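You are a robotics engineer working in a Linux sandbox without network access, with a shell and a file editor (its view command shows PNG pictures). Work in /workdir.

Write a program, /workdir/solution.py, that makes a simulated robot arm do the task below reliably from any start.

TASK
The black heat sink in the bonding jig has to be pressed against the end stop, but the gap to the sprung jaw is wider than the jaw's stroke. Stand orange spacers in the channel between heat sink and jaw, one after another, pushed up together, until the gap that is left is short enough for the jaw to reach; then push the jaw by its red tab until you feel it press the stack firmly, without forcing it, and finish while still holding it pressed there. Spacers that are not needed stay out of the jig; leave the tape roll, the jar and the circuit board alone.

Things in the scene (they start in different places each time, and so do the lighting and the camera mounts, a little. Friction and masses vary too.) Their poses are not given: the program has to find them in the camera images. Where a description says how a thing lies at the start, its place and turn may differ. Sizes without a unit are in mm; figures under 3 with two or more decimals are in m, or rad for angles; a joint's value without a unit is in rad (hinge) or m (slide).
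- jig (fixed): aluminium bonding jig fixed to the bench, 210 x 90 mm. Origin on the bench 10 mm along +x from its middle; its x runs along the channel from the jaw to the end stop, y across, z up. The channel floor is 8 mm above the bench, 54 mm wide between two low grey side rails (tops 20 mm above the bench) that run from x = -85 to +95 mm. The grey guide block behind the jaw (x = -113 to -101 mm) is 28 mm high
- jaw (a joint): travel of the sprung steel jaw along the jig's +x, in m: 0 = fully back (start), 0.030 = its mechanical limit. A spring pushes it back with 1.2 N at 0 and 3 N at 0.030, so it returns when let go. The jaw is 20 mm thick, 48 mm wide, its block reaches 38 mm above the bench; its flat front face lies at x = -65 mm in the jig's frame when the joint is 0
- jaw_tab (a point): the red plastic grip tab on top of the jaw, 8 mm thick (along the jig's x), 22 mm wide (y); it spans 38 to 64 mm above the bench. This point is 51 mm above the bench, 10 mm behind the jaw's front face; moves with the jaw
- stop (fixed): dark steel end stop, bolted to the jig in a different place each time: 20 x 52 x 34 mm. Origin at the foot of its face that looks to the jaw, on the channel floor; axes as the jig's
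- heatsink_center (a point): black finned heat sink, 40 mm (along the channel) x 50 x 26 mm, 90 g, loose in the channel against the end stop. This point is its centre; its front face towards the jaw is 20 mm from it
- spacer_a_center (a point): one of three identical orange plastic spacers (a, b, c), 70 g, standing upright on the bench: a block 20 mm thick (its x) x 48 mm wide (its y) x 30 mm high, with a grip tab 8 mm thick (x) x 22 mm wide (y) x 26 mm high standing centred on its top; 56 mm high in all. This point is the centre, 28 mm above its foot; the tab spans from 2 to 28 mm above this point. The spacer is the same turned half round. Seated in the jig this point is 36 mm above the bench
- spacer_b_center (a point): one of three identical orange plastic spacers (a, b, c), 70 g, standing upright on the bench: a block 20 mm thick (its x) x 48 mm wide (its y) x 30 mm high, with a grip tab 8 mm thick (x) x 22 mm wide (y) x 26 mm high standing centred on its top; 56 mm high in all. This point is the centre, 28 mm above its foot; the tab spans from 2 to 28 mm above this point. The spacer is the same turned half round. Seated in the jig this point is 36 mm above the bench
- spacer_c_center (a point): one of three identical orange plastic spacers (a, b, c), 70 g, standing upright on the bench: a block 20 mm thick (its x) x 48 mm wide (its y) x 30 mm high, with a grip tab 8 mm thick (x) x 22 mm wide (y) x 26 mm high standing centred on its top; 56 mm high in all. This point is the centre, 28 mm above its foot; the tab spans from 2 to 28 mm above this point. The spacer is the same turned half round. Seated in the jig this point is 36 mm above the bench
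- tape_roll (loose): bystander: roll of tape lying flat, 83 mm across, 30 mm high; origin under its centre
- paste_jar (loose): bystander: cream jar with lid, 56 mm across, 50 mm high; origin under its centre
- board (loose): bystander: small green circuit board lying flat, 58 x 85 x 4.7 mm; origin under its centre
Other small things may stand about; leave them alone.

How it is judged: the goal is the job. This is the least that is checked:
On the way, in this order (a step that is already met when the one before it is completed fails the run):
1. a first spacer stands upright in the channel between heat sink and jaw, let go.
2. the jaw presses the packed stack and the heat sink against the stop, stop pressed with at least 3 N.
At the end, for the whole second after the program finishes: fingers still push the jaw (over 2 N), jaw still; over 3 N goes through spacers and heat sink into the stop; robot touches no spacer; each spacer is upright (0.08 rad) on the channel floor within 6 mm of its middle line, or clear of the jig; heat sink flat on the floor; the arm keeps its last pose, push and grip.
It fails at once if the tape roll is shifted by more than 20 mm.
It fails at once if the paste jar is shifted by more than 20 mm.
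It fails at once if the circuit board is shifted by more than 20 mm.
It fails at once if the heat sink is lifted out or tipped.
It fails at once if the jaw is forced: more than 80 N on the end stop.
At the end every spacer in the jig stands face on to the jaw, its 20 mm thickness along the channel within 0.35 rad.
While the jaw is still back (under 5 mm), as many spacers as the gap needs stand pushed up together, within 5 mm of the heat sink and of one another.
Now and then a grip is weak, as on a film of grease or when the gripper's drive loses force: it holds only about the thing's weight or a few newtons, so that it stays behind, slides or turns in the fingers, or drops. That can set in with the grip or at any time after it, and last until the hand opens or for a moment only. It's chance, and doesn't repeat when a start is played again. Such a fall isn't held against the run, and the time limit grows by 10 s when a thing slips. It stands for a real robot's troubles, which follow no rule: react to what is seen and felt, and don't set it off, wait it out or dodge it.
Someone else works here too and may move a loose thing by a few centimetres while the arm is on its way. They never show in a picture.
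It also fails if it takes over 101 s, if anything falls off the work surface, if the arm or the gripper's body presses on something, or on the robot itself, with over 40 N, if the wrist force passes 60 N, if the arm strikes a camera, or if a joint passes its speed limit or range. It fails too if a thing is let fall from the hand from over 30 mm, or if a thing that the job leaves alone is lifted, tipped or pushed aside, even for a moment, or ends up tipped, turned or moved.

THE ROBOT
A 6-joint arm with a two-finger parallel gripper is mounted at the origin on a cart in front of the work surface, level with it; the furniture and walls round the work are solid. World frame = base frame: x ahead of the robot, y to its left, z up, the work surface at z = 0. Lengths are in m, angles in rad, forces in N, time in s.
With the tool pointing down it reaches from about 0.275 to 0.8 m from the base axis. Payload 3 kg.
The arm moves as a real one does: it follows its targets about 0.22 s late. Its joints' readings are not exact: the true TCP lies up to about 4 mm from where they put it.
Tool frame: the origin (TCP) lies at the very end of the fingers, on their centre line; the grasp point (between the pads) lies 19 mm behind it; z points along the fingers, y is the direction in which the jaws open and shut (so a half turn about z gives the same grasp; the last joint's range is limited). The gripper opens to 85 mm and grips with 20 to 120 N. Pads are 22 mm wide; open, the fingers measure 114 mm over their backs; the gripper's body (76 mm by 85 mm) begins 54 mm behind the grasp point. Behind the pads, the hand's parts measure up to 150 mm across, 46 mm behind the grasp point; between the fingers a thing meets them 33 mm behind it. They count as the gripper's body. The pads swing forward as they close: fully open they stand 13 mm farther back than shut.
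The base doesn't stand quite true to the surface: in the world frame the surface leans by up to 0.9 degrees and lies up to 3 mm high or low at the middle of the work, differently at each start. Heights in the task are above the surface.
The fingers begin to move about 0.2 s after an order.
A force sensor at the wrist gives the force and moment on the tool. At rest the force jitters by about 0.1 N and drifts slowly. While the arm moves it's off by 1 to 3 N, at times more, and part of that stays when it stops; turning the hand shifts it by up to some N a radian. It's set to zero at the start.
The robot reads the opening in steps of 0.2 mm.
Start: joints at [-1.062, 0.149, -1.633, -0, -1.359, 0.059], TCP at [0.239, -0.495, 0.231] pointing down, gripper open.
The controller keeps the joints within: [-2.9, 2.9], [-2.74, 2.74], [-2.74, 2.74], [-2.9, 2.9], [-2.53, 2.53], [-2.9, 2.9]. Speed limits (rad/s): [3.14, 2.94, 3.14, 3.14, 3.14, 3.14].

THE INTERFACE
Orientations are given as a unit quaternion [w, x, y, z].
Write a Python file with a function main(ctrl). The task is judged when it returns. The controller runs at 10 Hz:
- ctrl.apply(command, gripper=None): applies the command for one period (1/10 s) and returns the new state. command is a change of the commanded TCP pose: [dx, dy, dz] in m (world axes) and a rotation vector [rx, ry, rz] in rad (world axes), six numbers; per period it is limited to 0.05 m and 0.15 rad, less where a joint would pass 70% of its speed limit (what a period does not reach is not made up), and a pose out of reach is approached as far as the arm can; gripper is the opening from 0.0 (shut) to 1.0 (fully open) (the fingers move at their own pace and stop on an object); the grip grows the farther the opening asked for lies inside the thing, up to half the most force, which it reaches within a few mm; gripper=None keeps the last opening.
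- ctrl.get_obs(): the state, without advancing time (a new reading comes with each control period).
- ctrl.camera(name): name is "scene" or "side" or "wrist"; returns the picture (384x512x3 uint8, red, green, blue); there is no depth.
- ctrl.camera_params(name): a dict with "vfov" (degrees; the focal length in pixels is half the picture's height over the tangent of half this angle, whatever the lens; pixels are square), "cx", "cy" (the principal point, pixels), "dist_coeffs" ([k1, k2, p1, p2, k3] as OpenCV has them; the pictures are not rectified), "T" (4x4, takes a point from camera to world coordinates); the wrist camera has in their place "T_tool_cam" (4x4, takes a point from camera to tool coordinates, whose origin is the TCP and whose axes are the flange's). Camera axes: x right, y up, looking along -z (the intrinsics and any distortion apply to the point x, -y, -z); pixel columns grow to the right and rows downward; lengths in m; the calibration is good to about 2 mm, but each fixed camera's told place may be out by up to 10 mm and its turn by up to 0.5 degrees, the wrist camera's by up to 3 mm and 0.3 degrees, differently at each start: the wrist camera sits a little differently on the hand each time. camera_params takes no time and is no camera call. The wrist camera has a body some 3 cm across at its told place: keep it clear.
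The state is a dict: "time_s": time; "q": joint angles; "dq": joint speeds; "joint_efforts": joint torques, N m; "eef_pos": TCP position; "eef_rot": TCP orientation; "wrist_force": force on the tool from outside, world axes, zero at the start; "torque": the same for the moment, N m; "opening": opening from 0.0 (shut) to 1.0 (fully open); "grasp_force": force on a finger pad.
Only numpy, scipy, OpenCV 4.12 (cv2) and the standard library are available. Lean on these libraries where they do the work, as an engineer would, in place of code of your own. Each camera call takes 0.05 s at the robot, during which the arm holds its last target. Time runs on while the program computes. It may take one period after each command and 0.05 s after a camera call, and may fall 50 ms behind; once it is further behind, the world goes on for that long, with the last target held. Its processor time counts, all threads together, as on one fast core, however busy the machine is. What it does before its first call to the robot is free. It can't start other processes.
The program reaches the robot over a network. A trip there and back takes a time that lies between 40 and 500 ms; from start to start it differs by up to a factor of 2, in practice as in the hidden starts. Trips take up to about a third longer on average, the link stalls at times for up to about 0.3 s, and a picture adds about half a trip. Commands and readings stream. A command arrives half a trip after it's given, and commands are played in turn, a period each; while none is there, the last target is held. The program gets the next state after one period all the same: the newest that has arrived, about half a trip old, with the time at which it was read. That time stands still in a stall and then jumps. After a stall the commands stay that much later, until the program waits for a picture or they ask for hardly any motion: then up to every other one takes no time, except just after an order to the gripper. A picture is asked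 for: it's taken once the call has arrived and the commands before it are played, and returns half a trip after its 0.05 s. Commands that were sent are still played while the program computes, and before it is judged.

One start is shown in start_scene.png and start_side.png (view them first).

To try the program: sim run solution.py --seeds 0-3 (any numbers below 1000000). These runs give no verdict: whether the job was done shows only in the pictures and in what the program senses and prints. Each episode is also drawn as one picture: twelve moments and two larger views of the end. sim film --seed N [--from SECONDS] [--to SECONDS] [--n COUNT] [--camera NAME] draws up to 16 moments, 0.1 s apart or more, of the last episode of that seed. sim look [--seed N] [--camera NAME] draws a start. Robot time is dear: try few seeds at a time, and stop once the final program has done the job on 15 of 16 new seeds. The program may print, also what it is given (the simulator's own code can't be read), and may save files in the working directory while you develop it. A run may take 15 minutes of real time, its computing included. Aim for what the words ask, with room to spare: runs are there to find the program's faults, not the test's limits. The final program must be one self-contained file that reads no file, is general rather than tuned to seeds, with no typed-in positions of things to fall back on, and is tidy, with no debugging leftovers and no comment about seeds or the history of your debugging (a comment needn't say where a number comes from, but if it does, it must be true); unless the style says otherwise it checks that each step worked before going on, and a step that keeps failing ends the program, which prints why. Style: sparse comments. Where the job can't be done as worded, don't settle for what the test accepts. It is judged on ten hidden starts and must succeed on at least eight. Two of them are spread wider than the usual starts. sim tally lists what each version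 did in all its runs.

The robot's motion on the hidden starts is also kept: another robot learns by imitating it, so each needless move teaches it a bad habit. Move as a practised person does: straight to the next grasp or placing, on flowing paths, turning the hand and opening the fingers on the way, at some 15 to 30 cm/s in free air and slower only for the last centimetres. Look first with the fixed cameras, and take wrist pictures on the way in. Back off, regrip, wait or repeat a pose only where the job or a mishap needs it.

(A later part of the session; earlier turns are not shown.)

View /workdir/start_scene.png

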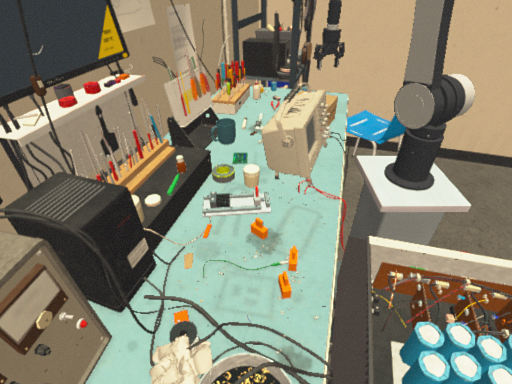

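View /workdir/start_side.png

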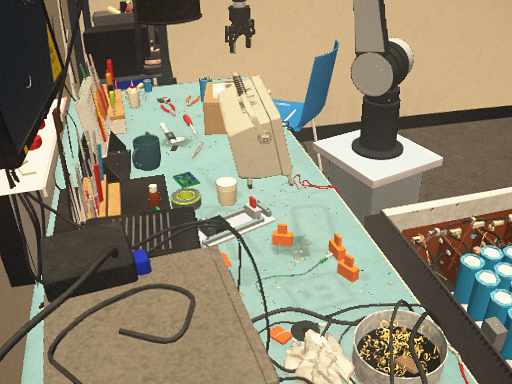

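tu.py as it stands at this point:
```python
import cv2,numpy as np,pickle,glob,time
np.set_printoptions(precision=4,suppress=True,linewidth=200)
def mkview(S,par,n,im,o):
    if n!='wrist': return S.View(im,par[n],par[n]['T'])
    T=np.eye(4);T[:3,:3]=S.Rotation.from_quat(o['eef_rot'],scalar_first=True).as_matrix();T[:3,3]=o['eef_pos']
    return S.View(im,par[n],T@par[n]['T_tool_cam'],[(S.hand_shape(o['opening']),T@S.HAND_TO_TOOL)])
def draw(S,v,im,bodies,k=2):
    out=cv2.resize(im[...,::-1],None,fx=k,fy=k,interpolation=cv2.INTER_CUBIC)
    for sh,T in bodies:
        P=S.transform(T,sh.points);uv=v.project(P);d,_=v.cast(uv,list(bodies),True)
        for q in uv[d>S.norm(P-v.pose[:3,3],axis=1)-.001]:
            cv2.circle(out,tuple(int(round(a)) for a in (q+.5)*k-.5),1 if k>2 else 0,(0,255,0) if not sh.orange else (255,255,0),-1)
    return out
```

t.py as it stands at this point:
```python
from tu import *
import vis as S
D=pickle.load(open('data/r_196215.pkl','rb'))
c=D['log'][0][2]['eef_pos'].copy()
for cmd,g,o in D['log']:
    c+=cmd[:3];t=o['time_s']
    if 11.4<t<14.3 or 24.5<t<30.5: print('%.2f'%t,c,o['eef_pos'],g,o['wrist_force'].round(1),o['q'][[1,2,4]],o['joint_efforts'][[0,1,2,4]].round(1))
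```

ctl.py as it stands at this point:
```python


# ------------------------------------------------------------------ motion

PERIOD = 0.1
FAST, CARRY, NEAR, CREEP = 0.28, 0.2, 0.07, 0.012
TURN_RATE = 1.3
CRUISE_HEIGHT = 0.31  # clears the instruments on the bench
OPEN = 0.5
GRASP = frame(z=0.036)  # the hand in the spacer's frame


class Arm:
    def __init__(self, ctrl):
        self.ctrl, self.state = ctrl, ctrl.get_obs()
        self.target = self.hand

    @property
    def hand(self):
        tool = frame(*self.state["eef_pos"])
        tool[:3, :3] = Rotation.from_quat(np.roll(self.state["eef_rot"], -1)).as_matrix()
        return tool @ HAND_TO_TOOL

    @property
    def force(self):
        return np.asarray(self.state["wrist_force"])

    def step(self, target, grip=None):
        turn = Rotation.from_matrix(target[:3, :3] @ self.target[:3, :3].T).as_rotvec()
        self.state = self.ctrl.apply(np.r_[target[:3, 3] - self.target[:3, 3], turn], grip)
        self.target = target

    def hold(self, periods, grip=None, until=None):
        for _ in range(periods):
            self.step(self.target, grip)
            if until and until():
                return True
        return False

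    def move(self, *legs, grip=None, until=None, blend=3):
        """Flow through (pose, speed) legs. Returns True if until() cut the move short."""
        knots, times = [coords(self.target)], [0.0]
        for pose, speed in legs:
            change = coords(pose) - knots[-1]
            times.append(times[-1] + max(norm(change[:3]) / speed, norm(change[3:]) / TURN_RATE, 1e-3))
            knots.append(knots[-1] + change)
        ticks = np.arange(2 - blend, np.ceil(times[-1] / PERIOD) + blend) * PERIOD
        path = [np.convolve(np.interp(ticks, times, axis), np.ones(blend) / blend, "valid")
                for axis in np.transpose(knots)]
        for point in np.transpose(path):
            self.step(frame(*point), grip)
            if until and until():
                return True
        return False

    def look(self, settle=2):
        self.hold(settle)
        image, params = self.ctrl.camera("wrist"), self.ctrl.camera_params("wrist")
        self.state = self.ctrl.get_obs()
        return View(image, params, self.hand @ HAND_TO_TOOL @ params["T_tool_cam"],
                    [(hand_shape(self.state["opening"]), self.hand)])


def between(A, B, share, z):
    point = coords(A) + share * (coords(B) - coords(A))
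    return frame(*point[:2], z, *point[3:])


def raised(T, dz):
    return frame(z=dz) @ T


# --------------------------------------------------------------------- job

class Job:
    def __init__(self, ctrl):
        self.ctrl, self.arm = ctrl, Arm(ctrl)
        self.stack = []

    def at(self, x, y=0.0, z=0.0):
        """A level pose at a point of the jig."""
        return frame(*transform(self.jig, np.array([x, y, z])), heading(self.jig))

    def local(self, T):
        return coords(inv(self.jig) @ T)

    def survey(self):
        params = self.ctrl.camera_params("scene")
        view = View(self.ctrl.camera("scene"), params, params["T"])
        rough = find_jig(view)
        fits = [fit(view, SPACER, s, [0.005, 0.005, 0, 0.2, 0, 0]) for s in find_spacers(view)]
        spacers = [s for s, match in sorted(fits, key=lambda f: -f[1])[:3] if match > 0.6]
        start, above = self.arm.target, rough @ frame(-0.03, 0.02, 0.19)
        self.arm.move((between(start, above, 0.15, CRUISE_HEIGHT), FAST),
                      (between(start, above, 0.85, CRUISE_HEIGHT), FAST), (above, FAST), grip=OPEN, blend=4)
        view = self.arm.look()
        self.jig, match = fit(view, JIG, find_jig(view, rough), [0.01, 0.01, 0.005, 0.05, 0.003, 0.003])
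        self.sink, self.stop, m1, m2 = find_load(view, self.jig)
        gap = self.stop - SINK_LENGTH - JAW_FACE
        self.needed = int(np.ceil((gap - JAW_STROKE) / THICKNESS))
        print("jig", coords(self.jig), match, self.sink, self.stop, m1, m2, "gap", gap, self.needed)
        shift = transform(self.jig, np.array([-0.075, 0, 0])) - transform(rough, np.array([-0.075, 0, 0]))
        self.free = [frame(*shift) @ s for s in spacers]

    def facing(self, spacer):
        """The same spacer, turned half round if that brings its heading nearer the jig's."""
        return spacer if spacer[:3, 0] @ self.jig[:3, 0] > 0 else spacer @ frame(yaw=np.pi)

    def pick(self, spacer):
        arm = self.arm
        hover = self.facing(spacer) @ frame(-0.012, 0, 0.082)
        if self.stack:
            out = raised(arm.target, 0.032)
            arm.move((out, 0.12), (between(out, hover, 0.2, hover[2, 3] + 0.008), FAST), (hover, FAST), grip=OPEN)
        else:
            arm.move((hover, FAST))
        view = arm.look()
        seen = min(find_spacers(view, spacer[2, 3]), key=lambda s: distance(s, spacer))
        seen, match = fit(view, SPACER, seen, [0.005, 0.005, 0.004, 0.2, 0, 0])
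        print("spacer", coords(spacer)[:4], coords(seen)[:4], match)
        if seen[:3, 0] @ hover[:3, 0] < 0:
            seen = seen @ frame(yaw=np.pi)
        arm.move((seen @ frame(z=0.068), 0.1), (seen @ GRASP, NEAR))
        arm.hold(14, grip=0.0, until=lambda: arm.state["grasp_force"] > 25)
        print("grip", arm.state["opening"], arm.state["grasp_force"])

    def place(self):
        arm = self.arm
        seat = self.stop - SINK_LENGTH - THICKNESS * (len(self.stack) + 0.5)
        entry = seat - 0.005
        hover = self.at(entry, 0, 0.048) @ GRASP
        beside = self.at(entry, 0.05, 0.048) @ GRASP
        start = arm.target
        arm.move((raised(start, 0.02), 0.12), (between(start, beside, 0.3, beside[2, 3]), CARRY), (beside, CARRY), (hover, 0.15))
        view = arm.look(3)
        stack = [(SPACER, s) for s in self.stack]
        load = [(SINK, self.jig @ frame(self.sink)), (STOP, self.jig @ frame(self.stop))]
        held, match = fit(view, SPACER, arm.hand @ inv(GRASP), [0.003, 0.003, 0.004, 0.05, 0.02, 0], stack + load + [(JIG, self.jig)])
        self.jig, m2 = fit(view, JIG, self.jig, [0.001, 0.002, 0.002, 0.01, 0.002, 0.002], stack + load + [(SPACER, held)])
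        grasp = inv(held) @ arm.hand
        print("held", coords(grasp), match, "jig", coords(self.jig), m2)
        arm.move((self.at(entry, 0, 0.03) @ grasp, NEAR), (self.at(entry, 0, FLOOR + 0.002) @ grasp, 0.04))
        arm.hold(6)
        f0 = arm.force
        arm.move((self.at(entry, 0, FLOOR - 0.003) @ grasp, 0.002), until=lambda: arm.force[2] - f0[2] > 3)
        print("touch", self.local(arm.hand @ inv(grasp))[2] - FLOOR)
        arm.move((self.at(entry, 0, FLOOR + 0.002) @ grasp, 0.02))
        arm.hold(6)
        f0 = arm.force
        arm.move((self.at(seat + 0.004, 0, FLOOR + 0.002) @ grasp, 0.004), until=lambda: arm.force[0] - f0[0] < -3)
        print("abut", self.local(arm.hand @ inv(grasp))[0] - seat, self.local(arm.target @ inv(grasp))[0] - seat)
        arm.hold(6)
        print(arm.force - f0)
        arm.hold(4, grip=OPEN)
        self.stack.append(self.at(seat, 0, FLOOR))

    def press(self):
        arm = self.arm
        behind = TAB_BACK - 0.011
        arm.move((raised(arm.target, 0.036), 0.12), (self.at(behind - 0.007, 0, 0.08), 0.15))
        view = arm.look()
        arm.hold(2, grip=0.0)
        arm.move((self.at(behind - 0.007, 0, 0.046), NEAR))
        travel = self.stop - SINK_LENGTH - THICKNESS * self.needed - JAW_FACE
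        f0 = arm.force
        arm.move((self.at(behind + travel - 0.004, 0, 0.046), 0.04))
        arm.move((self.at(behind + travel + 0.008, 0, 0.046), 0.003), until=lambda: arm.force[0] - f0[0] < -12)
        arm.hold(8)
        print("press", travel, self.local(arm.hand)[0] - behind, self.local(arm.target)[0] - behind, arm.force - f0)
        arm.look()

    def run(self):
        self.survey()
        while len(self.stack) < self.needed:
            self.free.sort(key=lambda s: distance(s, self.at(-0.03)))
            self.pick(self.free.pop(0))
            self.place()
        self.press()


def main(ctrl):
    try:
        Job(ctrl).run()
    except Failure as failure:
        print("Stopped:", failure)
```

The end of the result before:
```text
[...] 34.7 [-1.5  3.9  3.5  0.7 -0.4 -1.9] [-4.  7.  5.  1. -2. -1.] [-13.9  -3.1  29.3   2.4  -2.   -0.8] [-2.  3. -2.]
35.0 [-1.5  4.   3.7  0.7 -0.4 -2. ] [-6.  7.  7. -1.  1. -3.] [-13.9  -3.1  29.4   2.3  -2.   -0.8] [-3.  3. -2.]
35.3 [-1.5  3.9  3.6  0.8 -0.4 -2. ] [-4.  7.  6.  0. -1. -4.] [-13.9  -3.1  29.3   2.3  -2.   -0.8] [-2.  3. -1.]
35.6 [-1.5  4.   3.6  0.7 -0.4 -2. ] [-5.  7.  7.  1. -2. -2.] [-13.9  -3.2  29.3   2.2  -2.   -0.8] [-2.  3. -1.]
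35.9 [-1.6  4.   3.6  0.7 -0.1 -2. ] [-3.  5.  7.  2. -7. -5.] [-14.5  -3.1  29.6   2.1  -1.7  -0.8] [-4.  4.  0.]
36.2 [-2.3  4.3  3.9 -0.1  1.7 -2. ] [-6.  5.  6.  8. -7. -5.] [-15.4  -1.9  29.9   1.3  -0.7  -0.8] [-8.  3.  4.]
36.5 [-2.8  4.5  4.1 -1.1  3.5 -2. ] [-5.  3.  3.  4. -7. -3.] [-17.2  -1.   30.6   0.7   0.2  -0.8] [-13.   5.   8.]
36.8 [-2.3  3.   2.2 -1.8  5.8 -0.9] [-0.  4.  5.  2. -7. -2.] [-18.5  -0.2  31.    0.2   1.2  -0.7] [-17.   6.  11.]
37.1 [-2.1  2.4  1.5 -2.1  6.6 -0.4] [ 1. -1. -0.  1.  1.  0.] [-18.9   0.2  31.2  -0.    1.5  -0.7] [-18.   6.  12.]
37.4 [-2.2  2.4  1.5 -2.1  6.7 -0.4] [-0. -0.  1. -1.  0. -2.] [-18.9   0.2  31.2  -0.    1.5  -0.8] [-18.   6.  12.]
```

```bash
cd /workdir; python - <<'E'
s=open('ctl.py').read()
a=s.index('# --------------------------------------------------------------------- job')
s=s[:a].replace('OPEN = 0.5','OPEN = 0.43')+'''# --------------------------------------------------------------------- job

class Job:
    def __init__(self, ctrl):
        self.ctrl, self.arm = ctrl, Arm(ctrl)
        self.stack, self.free = [], []

    def at(self, x, y=0.0, z=0.0):
        """A level pose at a point of the jig."""
        return frame(*transform(self.jig, np.array([x, y, z])), heading(self.jig))

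    def local(self, T):
        return coords(inv(self.jig) @ T)

    def bodies(self):
        return [(JIG, self.jig), (SINK, self.jig @ frame(self.sink)), (STOP, self.jig @ frame(self.stop))]

    def in_jig(self, spacer, margin=0.0):
        x, y = self.local(spacer)[:2]
        return abs(x + 0.01) < 0.105 + margin and abs(y) < 0.045 + margin

    def rear(self):
        """Where the packed stack ends towards the jaw."""
        return self.local(self.stack[-1])[0] - THICKNESS / 2 if self.stack else self.sink

    def facing(self, spacer, direction):
        return spacer if spacer[:3, 0] @ direction[:3, 0] > 0 else spacer @ frame(yaw=np.pi)

    def survey(self):
        params = self.ctrl.camera_params("scene")
        view = View(self.ctrl.camera("scene"), params, params["T"])
        rough = find_jig(view)
        fits = [fit(view, SPACER, s, [0.005, 0.005, 0, 0.2, 0, 0]) for s in find_spacers(view)]
        spacers = [s for s, match in sorted(fits, key=lambda f: -f[1])[:3] if match > 0.6]
        start, above = self.arm.target, rough @ frame(-0.03, 0.02, 0.19)
        self.arm.move((between(start, above, 0.15, CRUISE_HEIGHT), FAST),
                      (between(start, above, 0.85, CRUISE_HEIGHT), FAST), (above, FAST), grip=OPEN, blend=4)
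        view = self.arm.look()
        self.jig, match = fit(view, JIG, find_jig(view, rough), [0.01, 0.01, 0.005, 0.05, 0.003, 0.003])
        self.sink, self.stop, m1, m2 = find_load(view, self.jig)
        gap = self.stop - SINK_LENGTH - JAW_FACE
        self.needed = int(np.ceil((gap - JAW_STROKE) / THICKNESS))
        print("jig", coords(self.jig), match, self.sink, self.stop, m1, m2, "gap", gap, self.needed)
        shift = transform(self.jig, np.array([-0.075, 0, 0])) - transform(rough, np.array([-0.075, 0, 0]))
        self.free = [frame(*shift) @ s for s in spacers]

    def pick(self, spacer):
        arm = self.arm
        hover = self.facing(spacer, self.jig) @ frame(-0.012, 0, 0.082)
        if self.stack:
            out = raised(arm.target, 0.04)
            arm.move((out, 0.15), (between(out, hover, 0.2, out[2, 3] + 0.006), FAST), (hover, FAST))
        else:
            arm.move((hover, FAST))
        view = arm.look()
        seen = min(find_spacers(view, spacer[2, 3]), key=lambda s: distance(s, spacer))
        seen, match = fit(view, SPACER, seen, [0.005, 0.005, 0.004, 0.2, 0, 0])
        print("spacer", coords(spacer)[:4], coords(seen)[:4], match)
        seen = self.facing(seen, hover)
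        arm.move((seen @ frame(z=0.07), 0.12), (seen @ GRASP, 0.09))
        arm.hold(2)
        arm.hold(14, grip=0.0, until=lambda: arm.state["grasp_force"] > 25)
        print("grip", arm.state["opening"], arm.state["grasp_force"], arm.force)

    def place(self):
        arm = self.arm
        entry = self.rear() - THICKNESS / 2 - 0.006
        hover = self.at(entry, 0, 0.048) @ GRASP
        beside = self.at(entry, 0.05, 0.048) @ GRASP
        start = arm.target
        arm.move((raised(start, 0.02), 0.12), (between(start, beside, 0.3, beside[2, 3]), CARRY), (beside, CARRY), (hover, 0.15))
        view = arm.look(3)
        stack = [(SPACER, s) for s in self.stack]
        held, match = fit(view, SPACER, arm.hand @ inv(GRASP), [0.003, 0.003, 0.004, 0.05, 0.02, 0], stack + self.bodies())
        before = self.jig
        self.jig, m2 = fit(view, JIG, self.jig, [0.001, 0.002, 0.002, 0.01, 0.002, 0.002], stack + self.bodies()[1:] + [(SPACER, held)])
        grasp = inv(held) @ arm.hand
        print("held", coords(grasp), match, "jig", coords(self.jig), m2)
        if self.stack:
            last, m = fit(view, SPACER, self.jig @ inv(before) @ self.stack[-1], [0.004, 0.003, 0, 0.05, 0, 0], stack[:-1] + self.bodies() + [(SPACER, held)])
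            print("last", self.local(last), m, "nominal", self.sink - THICKNESS * (len(self.stack) - 0.5))
            self.stack[-1] = last
        else:
            sink, m = fit(view, SINK, self.jig @ frame(self.sink), [0.005, 0, 0, 0.01, 0, 0], [(JIG, self.jig), (SPACER, held)])
            stop, m3 = fit(view, STOP, self.jig @ frame(self.stop), [0.005, 0, 0, 0, 0, 0], self.bodies()[:2])
            print("sink", self.sink, self.local(sink)[0], m, self.stop, self.local(stop)[0], m3)
            self.sink = self.local(sink)[0]
        seat = self.rear() - THICKNESS / 2
        arm.move((self.at(seat - 0.005, 0, 0.036) @ grasp, NEAR), (self.at(seat - 0.003, 0, FLOOR + 0.008) @ grasp, 0.05),
                 (self.at(seat + 0.0003, 0, FLOOR + 0.0005) @ grasp, 0.02))
        for _ in range(3):
            arm.hold(3)
            print("  err", self.local(arm.hand @ inv(grasp))[:3] - [seat, 0, FLOOR], arm.force)
        view = arm.look(0)
        h2, match = fit(view, SPACER, arm.hand @ inv(grasp), [0.003, 0.003, 0.004, 0.05, 0.05, 0], stack + self.bodies())
        print("held2", coords(inv(h2) @ arm.hand), match)
        arm.hold(3, grip=OPEN)
        self.stack.append(self.at(seat, 0, FLOOR))

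    def press(self):
        arm = self.arm
        behind = TAB_BACK - 0.011
        arm.move((raised(arm.target, 0.036), 0.12), (self.at(behind - 0.007, 0, 0.08), 0.15))
        view = arm.look()
        stack = [(SPACER, s) for s in self.stack]
        for i, s in enumerate(self.stack):
            s, m = fit(view, SPACER, s, [0.004, 0.003, 0, 0.05, 0, 0], stack[:i] + stack[i + 1:] + self.bodies())
            print("stack", self.local(s)[:4], m, self.sink - THICKNESS * (i + 0.5))
        arm.hold(2, grip=0.0)
        arm.move((self.at(behind - 0.007, 0, 0.046), NEAR))
        travel = self.stop - SINK_LENGTH - THICKNESS * self.needed - JAW_FACE
        f0 = arm.force
        arm.move((self.at(behind + travel - 0.002, 0, 0.046), 0.04))
        arm.move((self.at(behind + travel + 0.01, 0, 0.046), 0.004), until=lambda: arm.force[0] - f0[0] < -10)
        arm.hold(8)
        print("press", travel, self.local(arm.hand)[0] - behind, self.local(arm.target)[0] - behind, arm.force - f0)
        arm.look()

    def run(self):
        self.survey()
        while len(self.stack) < self.needed:
            self.free.sort(key=lambda s: distance(s, self.at(-0.03)))
            self.pick(self.free.pop(0))
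            self.place()
        self.press()


def main(ctrl):
    try:
        Job(ctrl).run()
    except Failure as failure:
        print("Stopped:", failure)
'''
open('ctl.py','w').write(s)
E
cat > wrap.txt <<'E'


import pickle, time, traceback, builtins
np.set_printoptions(precision=4,suppress=True,linewidth=200)
_main=main
class Rec:
    def __init__(s,c):
        s.c=c; s.name='data/r_%06d.pkl'%(time.time()*10%1e6); s.f=open(s.name,'wb',buffering=0); s.n=0
        s.w('par',{n:c.camera_params(n) for n in ['scene','side','wrist']})
    def w(s,k,v): s.f.write(pickle.dumps((k,v)))
    def apply(s,cmd,g=None):
        o=s.c.apply(cmd,g); s.w('log',(np.array(cmd),g,o)); s.n+=1; return o
    def get_obs(s): return s.c.get_obs()
    def camera_params(s,n): return s.c.camera_params(n)
    def camera(s,n):
        im=s.c.camera(n); s.w('pics',(n,im,s.c.get_obs(),s.n)); return im
def main(ctrl):
    global print
    r=Rec(ctrl)
    def print(*a):
        a=[round(float(x),4) if isinstance(x,float) else x for x in a]
        builtins.print('%.1f'%ctrl.get_obs()['time_s'],*a)
    print(r.name)
    try: _main(r)
    except Exception: builtins.print(traceback.format_exc())
E
cat >> tu.py <<'E'
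def load(n):
    D=dict(log=[],pics=[]);f=open(n if '/' in n else f'data/r_{n}.pkl','rb')
    while True:
        try: k,v=pickle.load(f)
        except Exception: return D
        if k=='par': D[k]=v
        else: D[k].append(v)
E
mv data/r_196215.pkl data/old_196215.pkl
cat vis.py ctl.py wrap.txt > dev.py; sim run dev.py --seeds 3-6
```

```text
seed 3: ran (36.24 s, 0.79 s of it while the program computed)
  peaks (forces smoothed over 0.04 s; joint_speed as a share of its limit): {'wrist_N': 19.8, 'joint_speed': 0.43}; upsets: ['spacer_a was moved 25 mm at 3.6 s']
  printed:
    0.0 data/r_197885.pkl
    4.1 jig [ 0.5553  0.1648 -0.0025  0.1791 -0.0014 -0.0005] 0.8797 0.0174 0.0584 0.8384 0.7556 gap 0.0834 3
    5.5 spacer [ 0.4703  0.3085 -0.0026  0.0854] [ 0.4706  0.3076 -0.0037  0.1465] 1.0
    6.9 grip 0.2363 58.2396 [-1.4537 -0.9442 13.4492]
    8.9 held [-0.0001  0.0009  0.0346 -0.0007  0.0027 -0.    ] 0.8667 jig [ 0.5536  0.163  -0.0026  0.1792 -0.0018  0.0019] 0.655
    8.9 sink 0.0174 0.0152 0.6134 0.0584 0.0588 0.7067
    10.5   err [-0.0014 -0.0005  0.    ] [-0.9299 -0.1542 -0.8352]
    10.8   err [ 0.0001 -0.0003  0.0009] [-0.34   -0.0478 -1.3198]
    11.1   err [ 0.0003 -0.0003  0.001 ] [-0.28   -0.0643 -1.2565]
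    11.3 held2 [0.0002 0.001  0.0323 0.0061 0.0133 0.0001] 0.76
    13.3 spacer [ 0.5232  0.3356 -0.0026  2.9171] [ 0.5099  0.3586 -0.0037  2.8962] 1.0
    14.7 grip 0.2391 59.3655 [-2.3558 -2.8101 12.3168]
    16.6 held [-0.0068  0.0012  0.0315 -0.0043 -0.0009  0.    ] 0.2128 jig [ 0.5548  0.1629 -0.0016  0.1747 -0.0018  0.0027] 0.6959
    16.7 last [ 0.0046 -0.0013  0.008   0.0008  0.0018 -0.0019] 0.9679 nominal 0.0052
    18.3   err [-0.0021 -0.0018 -0.0004] [ 0.2372 -0.0155 -0.0177]
    18.6   err [ 0.0001 -0.0004  0.0009] [-0.0306 -0.1996 -0.2475]
    18.9   err [0.0002 0.0001 0.001 ] [-0.1102 -0.0514 -0.33  ]
    19.1 held2 [-0.0058 -0.0006  0.0244 -0.0139 -0.0444  0.0006] 0.303
    21.2 spacer [ 0.482   0.3908 -0.0026  2.4902] [ 0.4816  0.3914 -0.0027  2.4064] 0.9565
    22.7 grip 0.2363 59.0289 [-1.3599 -0.8979 15.5666]
    24.9 held [-0.0016  0.0009  0.0362 -0.0083 -0.0142  0.0001] 0.8791 jig [ 0.5547  0.1633 -0.0019  0.18   -0.0023  0.0049] 0.7312
    24.9 last [-0.0215  0.0022  0.008   0.0035  0.0018 -0.0027] 0.2155 nominal -0.0148
    26.5   err [-0.002  -0.0005 -0.0002] [-0.2498 -0.0115 -0.962 ]
    26.8   err [-0.0003 -0.0002  0.0008] [-0.1561 -0.0237 -0.9414]
    27.1   err [ 0.0005 -0.0001  0.001 ] [-0.2615 -0.1875 -0.956 ]
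    27.3 held2 [-0.0019  0.0009  0.0358 -0.0093 -0.0338  0.0003] 0.7736
    28.9 stack [ 0.0036 -0.0006  0.0083  0.0019] 0.661 0.0052
    28.9 stack [-0.0215  0.0026  0.008  -0.0016] 0.2041 -0.0148
    28.9 stack [-0.0416  0.0001  0.008  -0.0033] 0.9394 -0.0348
    34.5 press 0.0234 0.0304 0.0326 [-15.9075   1.9712  12.3255]
seed 4: ran (26.97 s, 0.57 s of it while the program computed)
  peaks (forces smoothed over 0.04 s; joint_speed as a share of its limit): {'wrist_N': 19.91, 'joint_speed': 0.35}
  printed:
    0.0 data/r_197883.pkl
    4.4 jig [ 0.5461  0.2036  0.0007 -0.2019  0.0047 -0.0045] 0.9095 -0.0016 0.0391 0.8298 0.9783 gap 0.0641 2
    5.6 spacer [0.5752 0.3043 0.001  2.5306] [ 0.5767  0.3037 -0.0017  2.4928] 0.9558
    7.0 grip 0.2472 30.1841 [ 1.46    0.6477 13.343 ]
    8.7 held [ 0.0005  0.0012  0.0353 -0.0038 -0.0084  0.    ] 0.8649 jig [ 0.5456  0.2032  0.0013 -0.2016  0.0058 -0.0052] 0.8424
    8.7 sink -0.0016 -0.0037 0.6387 0.0391 0.0392 1.0
    10.2   err [-0.0015 -0.001   0.0001] [ 0.4589  0.2207 -0.5981]
    10.5   err [-0.0014 -0.0009 -0.0003] [-0.1308 -0.2906 -0.9594]
    10.8   err [-0.      0.0001  0.0009] [ 0.3913 -0.1362 -0.8847]
    11.0 held2 [ 0.0003  0.0012  0.0349  0.0022 -0.021   0.    ] 0.7959
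    13.4 spacer [0.4089 0.3233 0.001  1.2546] [ 0.4114  0.3239 -0.0008  1.2576] 0.9651
    14.8 grip 0.2472 31.2234 [-1.1644 -2.1489 20.979 ]
    17.1 held [ 0.0009  0.0008  0.0349  0.0075 -0.0111 -0.0001] 0.8649 jig [ 0.5455  0.2031  0.0011 -0.201   0.0069 -0.006 ] 0.829
    17.2 last [-0.0123  0.0001  0.008  -0.0015 -0.0058  0.0052] 0.8355 nominal -0.0137
    18.8   err [-0.0011 -0.0014  0.    ] [ 0.1635 -0.0121  2.3494]
    19.1   err [-0.0007 -0.001   0.0004] [ 0.104  -0.118  -1.1358]
    19.4   err [ 0.0001 -0.0005  0.0006] [ 0.0861 -0.1742 -0.7345]
    19.6 held2 [ 0.0009  0.0008  0.0349  0.0075 -0.0111 -0.0001] 0.0
    21.3 stack [-0.0123  0.0008  0.008   0.0021] 0.9344 -0.0137
    21.3 stack [-0.0324  0.      0.008  -0.0008] 0.9375 -0.0337
    25.2 press 0.0241 0.0244 0.0269 [-17.2174   7.305    8.5205]
seed 5: ran (18.8 s, 0.49 s of it while the program computed)
  peaks (forces smoothed over 0.04 s; joint_speed as a share of its limit): {'wrist_N': 21.17, 'joint_speed': 0.44}
  printed:
    0.0 data/r_197885.pkl
    4.2 jig [ 0.5939  0.1565 -0.0036 -0.103   0.001  -0.0012] 0.8778 -0.0342 0.0089 0.6906 0.9213 gap 0.0339 1
    6.1 spacer [ 0.6181  0.2876 -0.0035  1.6711] [ 0.6102  0.2849 -0.0031  1.64  ] 0.9709
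    7.6 grip 0.2391 59.7237 [-0.2082  0.0338 13.4567]
    9.9 held [-0.0012  0.0018  0.0354 -0.0058 -0.0394  0.0002] 0.875 jig [ 0.5937  0.1544 -0.0017 -0.1034  0.0013 -0.002 ] 0.8394
    10.0 sink -0.0342 -0.0354 0.4622 0.0089 0.0076 0.9773
    11.5   err [-0.0021 -0.0004 -0.    ] [-0.2279 -0.1428 -0.7846]
    11.8   err [-0.0011  0.0001  0.0003] [-0.5414 -0.5169 -0.7278]
    12.1   err [-0.0002  0.0006  0.0009] [ 0.0687 -0.2419 -0.5982]
    12.3 held2 [-0.0013  0.0017  0.0354 -0.0025 -0.0184  0.0002] 0.8413
    13.9 stack [-0.0457  0.0006  0.008  -0.0088] 0.7669 -0.0454
    17.0 press 0.0139 0.011 0.0139 [-17.3002   6.3191  10.7523]
seed 6: ran (36.78 s, 0.63 s of it while the program computed)
  peaks (forces smoothed over 0.04 s; joint_speed as a share of its limit): {'wrist_N': 21.06, 'joint_speed': 0.53}
  printed:
    0.0 data/r_197883.pkl
    4.1 jig [ 0.5396  0.1273  0.0021 -0.2109  0.0041 -0.0037] 0.8767 0.0047 0.0456 0.8175 1.0 gap 0.0706 3
    5.7 spacer [0.4625 0.3011 0.0024 1.8755] [0.4621 0.301  0.0034 1.8654] 0.9727
    7.2 grip 0.2363 59.1057 [ 0.2321  0.336  15.177 ]
    9.4 held [-0.0018  0.0021  0.0346 -0.0031 -0.0348  0.0001] 0.8864 jig [ 0.5373  0.1244  0.0051 -0.2133  0.0053 -0.0044] 0.8441
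    9.4 sink 0.0047 0.0026 0.5882 0.0456 0.0456 0.8816
    10.9   err [-0.0017 -0.      0.0004] [-0.8337 -0.1688 -0.8163]
    11.2   err [-0.0016 -0.     -0.0001] [-0.5182 -0.0766 -0.3691]
    11.5   err [-0.0004  0.0007  0.0007] [-0.3389  0.0026 -0.6624]
    11.8 held2 [-0.0015  0.0023  0.0353 -0.0038 -0.0355  0.0001] 0.746
    14.1 spacer [0.6243 0.3059 0.0024 1.6302] [0.6264 0.31   0.0021 1.5628] 0.9622
    15.6 grip 0.2363 59.0928 [ 0.7842 -0.4477 13.4453]
    18.0 held [-0.0058  0.0022  0.0351 -0.0252 -0.0123  0.0003] 0.9783 jig [ 0.5371  0.1236  0.0051 -0.2129  0.0064 -0.0043] 0.8063
    18.0 last [-0.0054 -0.001   0.008  -0.0074 -0.0053  0.0044] 0.9156 nominal -0.0074
    19.6   err [-0.0017 -0.0001  0.    ] [-0.5854  0.1336 -0.4288]
    19.9   err [-0.0016 -0.0001 -0.0002] [-0.6296 -0.1115 -0.4128]
    20.1   err [-0.0004  0.0006  0.0007] [-1.1295  0.4479 -0.5519]
    20.6 held2 [-0.0058  0.0022  0.0351 -0.0252 -0.0123  0.0003] 0.0
    22.9 spacer [0.5229 0.4456 0.0024 0.0581] [0.5216 0.4448 0.0005 0.0872] 0.8663
    24.4 grip 0.2391 59.8064 [-0.3464  0.858  11.8447]
    27.1 held [-0.0021  0.0019  0.033  -0.001  -0.0356  0.    ] 0.8864 jig [ 0.5373  0.1246  0.0047 -0.2132  0.0077 -0.004 ] 0.8722
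    27.1 last [-0.0254 -0.0012  0.008   0.0113 -0.0064  0.0043] 0.8319 nominal -0.0274
    28.7   err [-0.0017  0.0003  0.0003] [-0.5838 -0.0579 -0.8143]
    29.0   err [-0.0016  0.0003 -0.    ] [-0.4461 -0.2159 -0.5914]
    29.3   err [-0.0003 -0.0004  0.0005] [-1.9175  0.5919 -1.1498]
    29.6 held2 [-0.0028  0.0019  0.0295  0.0216 -0.0688 -0.0007] 0.8788
    31.2 stack [-0.0058 -0.0005  0.0084 -0.0106] 0.9709 -0.0074
    31.2 stack [-0.0256 -0.0009  0.008  -0.0016] 1.0 -0.0274
    31.3 stack [-0.0461 -0.0003  0.008  -0.0015] 0.8321 -0.0474
    35.0 press 0.0106 0.0113 0.0138 [-16.4601   4.7263  12.2669]
seed 3 drawn, picture: /workdir/pics/film_9_3.png
seed 4 drawn, picture: /workdir/pics/film_9_4.png
seed 5 drawn, picture: /workdir/pics/film_9_5.png
seed 6 drawn, picture: /workdir/pics/film_9_6.png
4 run
```

```bash
cd /workdir; ls -la data; sed -i "s/s.name='data\/r_%06d.pkl'%(time.time()\*10%1e6)/s.name='data\/r_%06d.pkl'%(time.time()*1e5%1e6)/" wrap.txt; sim film --seed 3 --from 14 --to 20 --n 16 --camera wrist
```

View /workdir/pics/film_9_3.png

```text
total 27972
drwxr-xr-x 2 agent agent    4096 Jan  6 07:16 .
drwxr-xr-x 5 agent agent    4096 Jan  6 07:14 ..
-rw-r--r-- 1 agent agent 4931319 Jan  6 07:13 old_196215.pkl
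-rw-r--r-- 1 agent agent 6058537 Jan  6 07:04 p1_1799219067027.pkl
-rw-r--r-- 1 agent agent 1771248 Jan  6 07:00 probe_1799218828324.pkl
-rw-r--r-- 1 agent agent 7930818 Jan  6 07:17 r_197883.pkl
-rw-r--r-- 1 agent agent 7933200 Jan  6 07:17 r_197885.pkl
picture: /workdir/pics/part_1_3.png
```

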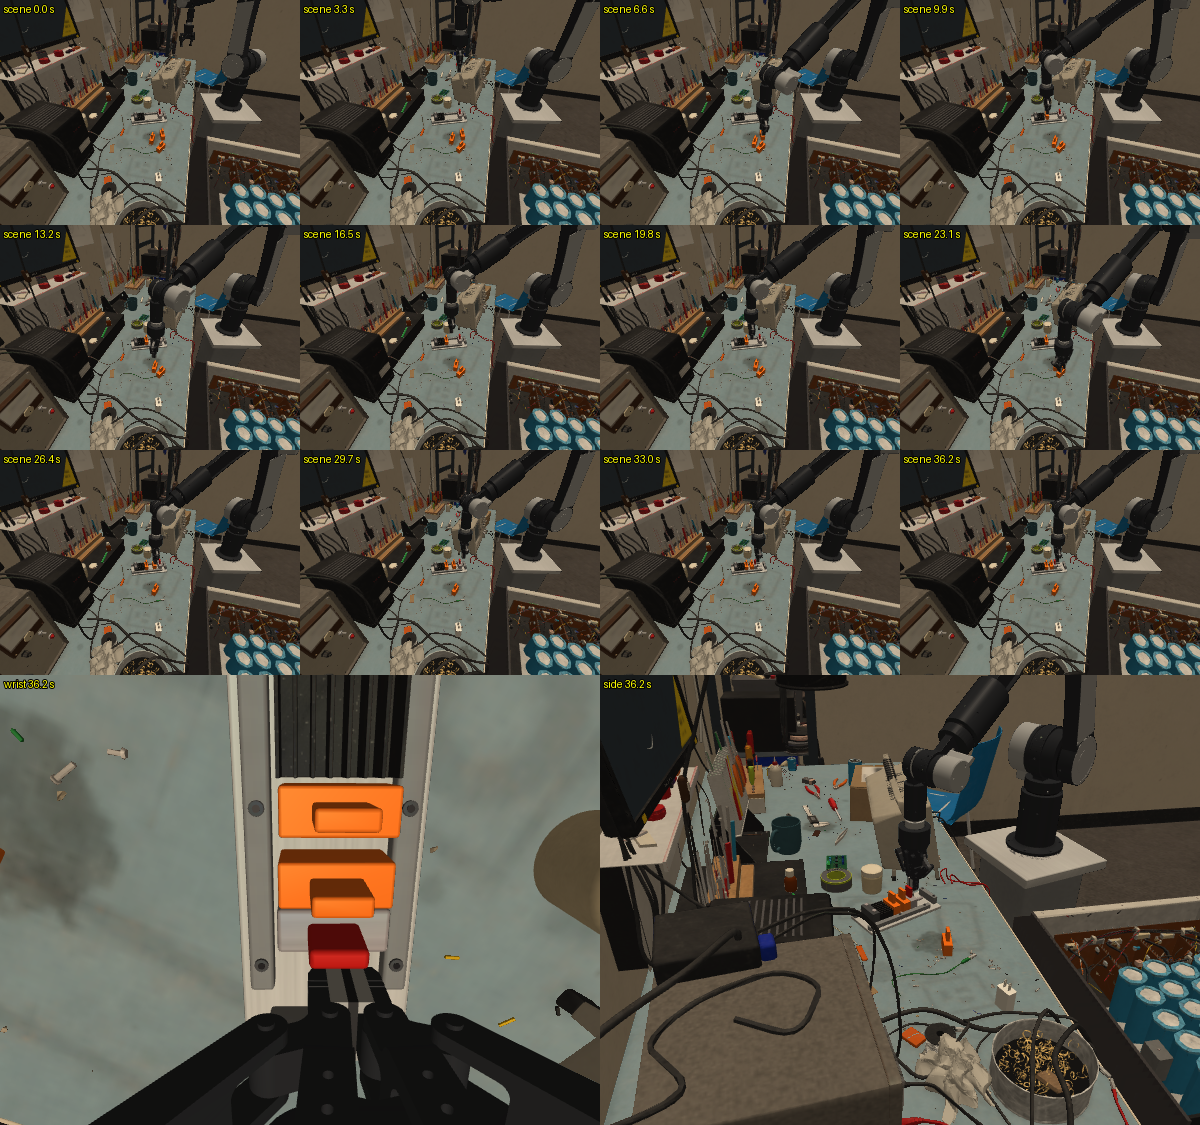

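View /workdir/pics/part_1_3.png

```bash
cd /workdir; cat > t.py <<'E'
from tu import *
import io
for n in ['197885','197883']:
    b=open(f'data/r_{n}.pkl','rb').read();f=io.BytesIO(b);pos=0;out=[]
    while True:
        pos=b.find(b'\x80\x04\x95',pos)
        if pos<0: break
        try:
            k,v=pickle.loads(b[pos:pos+700000]);out.append((k,v))
        except BaseException: pass
        pos+=1
    print(n,len(out),[round(v[2]['time_s'],1) for k,v in out if k=='pics'])
    if n=='197885':
        for k,v in out:
            if k=='log' and 14<v[2]['time_s']<17: o=v[2];print('%.2f'%o['time_s'],o['eef_pos'],o['wrist_force'].round(1),round(o['opening'],3),round(o['grasp_force'],1))
E
python t.py
```

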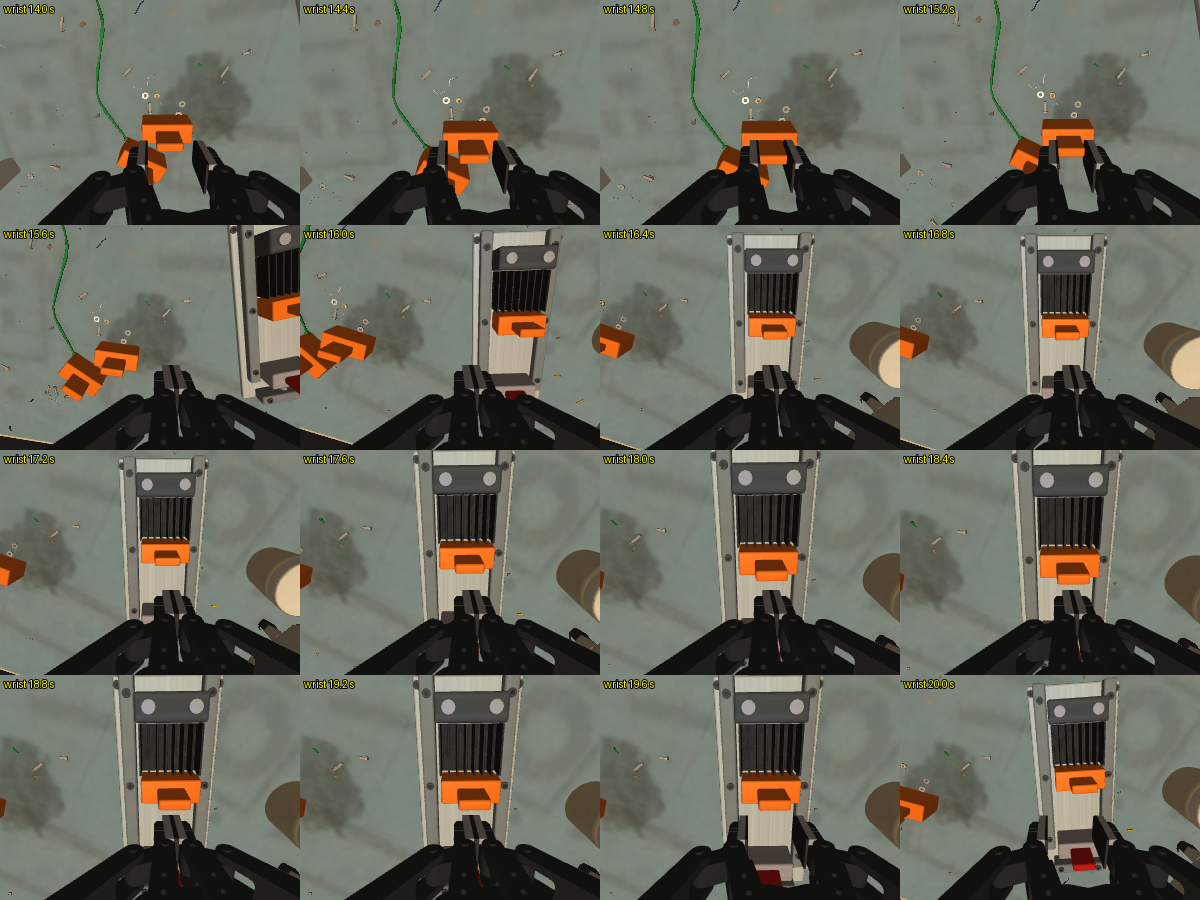

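```text
197885 329 [0.2, 4.2, 6.0, 9.9, 13.2, 16.6, 19.1, 21.1, 24.9, 27.3, 28.9, 34.9]
14.05 [0.5104 0.3587 0.0489] [-1.6  0.7  0.4] 0.429 0.0
14.16 [0.5116 0.3599 0.0427] [-0.8  0.2  0. ] 0.429 0.0
14.26 [0.5122 0.3604 0.0387] [-0.3  0.1 -0.5] 0.429 0.0
14.36 [0.5112 0.3597 0.0357] [-0.1 -0.2 -0.3] 0.429 0.0
14.46 [0.5108 0.3589 0.0343] [-0.1  0.  -0.2] 0.429 0.0
14.56 [0.5106 0.3587 0.0338] [-0.2 -0.1 -0.5] 0.402 0.0
14.66 [0.5105 0.3586 0.0337] [-2.4 -2.8 12.3] 0.239 59.4
14.75 [0.5105 0.3586 0.0336] [-0.8 -0.6 11.2] 0.239 59.0
14.86 [0.5105 0.3586 0.0336] [-0.8 -0.9 11.3] 0.239 59.0
14.96 [0.5104 0.3586 0.0335] [-0.   0.8  1.9] 0.236 59.4
15.06 [0.5095 0.3579 0.0348] [-0.4 -0.7 -2. ] 0.255 8.2
15.15 [0.5076 0.3559 0.0423] [ 0.1  1.2 -0.2] 0.255 7.1
15.26 [0.5086 0.3485 0.0551] [-1.3  0.5 -0.5] 0.234 0.0
15.35 [0.5103 0.3372 0.0646] [-0.1  1.2 -0.6] 0.06 0.0
15.45 [0.5121 0.3215 0.0723] [-1.3  0.6  0.8] 0.0 0.0
15.56 [0.5143 0.3022 0.0773] [ 0.5 -0.1 -0.3] 0.0 0.0
15.66 [0.5157 0.2828 0.0794] [1.5 0.5 0.6] 0.0 0.0
15.76 [0.5167 0.2626 0.0802] [-0.2 -0.4 -0.7] 0.0 0.0
15.86 [0.5179 0.2428 0.0806] [-1.  -0.5 -1.1] 0.0 0.0
15.96 [0.5203 0.2244 0.0808] [ 0.4 -0.6 -0.5] 0.0 0.0
16.06 [0.5227 0.2072 0.0809] [-1.9 -0.2 -1.4] 0.0 0.0
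16.16 [0.5252 0.1915 0.081 ] [-0.2  0.2 -0.7] 0.0 0.0
16.26 [0.5276 0.1785 0.081 ] [ 0.1 -0.1  0.7] 0.0 0.0
16.36 [0.5302 0.1688 0.0813] [-0.4 -1.2 -0.1] 0.0 0.0
16.45 [0.5317 0.1635 0.0816] [-0.3 -0.1 -0.3] 0.0 0.0
16.80 [0.5331 0.159  0.082 ] [-0.3  0.  -0.6] 0.0 0.0
16.89 [0.5331 0.1589 0.0819] [-0.6  0.2 -0.5] 0.0 0.0
197883 295 [0.2, 8.7, 18.0, 20.6, 22.9, 27.1, 29.6, 31.2, 35.4]
```

```bash
cd /workdir; rm data/r_19788*; cat > exp.py <<'E'

def run(self):
    arm=self.arm
    self.survey()
    self.free.sort(key=lambda s: distance(s, self.at(-0.03)))
    spacer=self.free.pop(0)
    hover = self.facing(spacer, self.jig) @ frame(-0.012, 0, 0.082)
    arm.move((hover, FAST));view=arm.look()
    seen = min(find_spacers(view, spacer[2, 3]), key=lambda s: distance(s, spacer))
    seen, match = fit(view, SPACER, seen, [0.005, 0.005, 0.004, 0.2, 0, 0]);seen=self.facing(seen,hover)
    arm.move((seen @ frame(z=0.07), 0.12), (seen @ GRASP, 0.09));arm.hold(3)
    for g in [.27,.26,.25,.24,.23,.22,.21,.2,.18,.235]:
        arm.hold(7,grip=g);print(g,arm.state['opening'],arm.state['grasp_force'],arm.force)
    entry=self.sink-.016
    arm.move((raised(arm.target,.06),.1),(self.at(entry,0,.06)@GRASP,.15),(self.at(entry,0,.045)@GRASP,.1))
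    view=arm.look(4)
    held, match = fit(view, SPACER, arm.hand @ inv(GRASP), [0.003, 0.003, 0.004, 0.05, 0.0, 0], self.bodies())
    self.jig, m2 = fit(view, JIG, self.jig, [0.001, 0.002, 0.002, 0.01, 0.002, 0.002], self.bodies()[1:] + [(SPACER, held)])
    grasp=inv(held)@arm.hand;print(coords(grasp),match)
    seat=self.stop-.05
    arm.move((self.at(seat-.005,0,.036)@grasp,.05),(self.at(seat-.002,0,.012)@grasp,.03));arm.hold(8)
    for dx in [-.001,0,.001,.002,.003,.004,.005]:
        arm.move((self.at(seat+dx,0,.012)@grasp,.03));arm.hold(6);print(dx,self.local(arm.hand@inv(grasp))[:3]-[seat,0,0],arm.force,arm.state['grasp_force'])
    arm.move((self.at(seat-.005,0,.012)@grasp,.03));view=arm.look(4)
    h2, match = fit(view, SPACER, arm.hand @ inv(grasp), [0.003, 0.003, 0.004, 0.05, 0.1, 0], self.bodies());print(coords(inv(h2)@arm.hand),match)
    for dz in [.001,0,-.001,-.002,-.003,-.004,-.005]:
        arm.move((self.at(seat-.005,0,FLOOR+dz)@grasp,.03));arm.hold(5);print(dz,self.local(arm.hand@inv(grasp))[:3]-[seat,0,FLOOR],arm.force,arm.state['grasp_force'])
        if arm.force[2]>38: break
    arm.hold(5,grip=OPEN);arm.move((raised(arm.target,.05),.1))
    for s in self.free:
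        s=self.facing(s,self.jig)
        arm.move((s@frame(-.04,0,.09),.2),grip=0.);view=arm.look()
        s = self.facing(min(find_spacers(view, s[2, 3]), key=lambda k: distance(k, s)),s)
        arm.move((s@frame(-.025,0,.08),.2),(s@frame(-.025,0,.045),.1),(s@frame(.03,0,.04),.15),(s@frame(-.02,0,.09),.2));arm.look(5)
    arm.move((self.at(-.04,.08,.18),.2),grip=OPEN);arm.look(4)
Job.run=run
E
cat vis.py ctl.py exp.py wrap.txt > dev.py; sim run dev.py --seeds 8
```

```text
seed 8: ran (42.35 s, 0.48 s of it while the program computed)
  peaks (forces smoothed over 0.04 s; joint_speed as a share of its limit): {'wrist_N': 43.09, 'joint_speed': 0.36}; upsets: ['spacer_a was moved 16 mm at 4.9 s']
  printed:
    0.0 data/r_744533.pkl
    4.2 jig [ 0.5209  0.2263 -0.0031  0.1522  0.0032 -0.0016] 0.9118 0.012 0.0536 0.7222 0.9241 gap 0.0786 3
    7.4 0.27 0.2689 0.0919 [0.6959 0.2646 0.1237]
    8.1 0.26 0.2608 0.0651 [0.6556 0.2217 0.1238]
    8.8 0.25 0.2526 13.3282 [0.4233 0.1189 3.0153]
    9.5 0.24 0.2472 30.8073 [ 0.0705 -0.2294  7.1733]
    10.2 0.23 0.2418 48.2255 [-0.6306 -0.8434 11.5434]
    10.9 0.22 0.2391 58.3396 [-0.7558 -0.7708 14.0421]
    11.6 0.21 0.2391 58.34 [-0.7199 -0.8616 13.9997]
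    12.3 0.2 0.2391 58.3399 [-0.7516 -0.7966 13.968 ]
    13.0 0.18 0.2391 58.3398 [-0.661  -0.7418 14.0031]
    13.7 0.235 0.2391 58.3398 [-0.6331 -0.8147 13.9342]
    16.4 [ 0.0002  0.      0.0342 -0.0022  0.      0.    ] 0.8649
    19.3 -0.001 [-0.0024 -0.0006  0.0113] [ 0.6933  0.1848 -0.7871] 56.7662
    20.2 0 [-0.0004  0.0001  0.012 ] [-5.6873 -1.2556  0.3257] 56.8762
    21.1 0.001 [-0.0003  0.0002  0.0118] [-8.1794 -1.1686  1.2129] 56.9366
    22.0 0.002 [-0.0001 -0.0002  0.0114] [-11.407    0.6277   1.2431] 56.9954
    22.9 0.003 [ 0.     -0.0002  0.0112] [-13.5928  -1.7097   2.8353] 57.1649
    23.8 0.004 [ 0.0001 -0.0001  0.011 ] [-15.6983  -2.7017   3.2795] 57.2086
    24.7 0.005 [ 0.0003 -0.0006  0.0106] [-19.7978  -0.6096   4.0511] 57.2435
    25.9 [-0.0001  0.0001  0.0354  0.003  -0.0319 -0.0001] 0.7838
    26.7 0.001 [-0.0038 -0.0002  0.0039] [ 0.9325  0.1921 -0.8586] 56.7469
    27.5 0 [-0.0045 -0.0004  0.0008] [ 0.7359  0.2899 -0.7824] 56.7793
    28.3 -0.001 [-0.0049 -0.0005  0.    ] [-1.1898 -0.2785 13.708 ] 58.2488
    29.1 -0.002 [-0.0046 -0.0004  0.    ] [-1.7259 -1.1512 13.9966] 58.4211
    29.9 -0.003 [-0.0044 -0.0004 -0.    ] [-4.2379 -2.6731 27.7901] 59.8827
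    30.7 -0.004 [-0.0043 -0.0004 -0.0001] [-6.6659 -3.8674 42.3091] 61.5202
seed 8 drawn, picture: /workdir/pics/film_10_8.png
1 run
```

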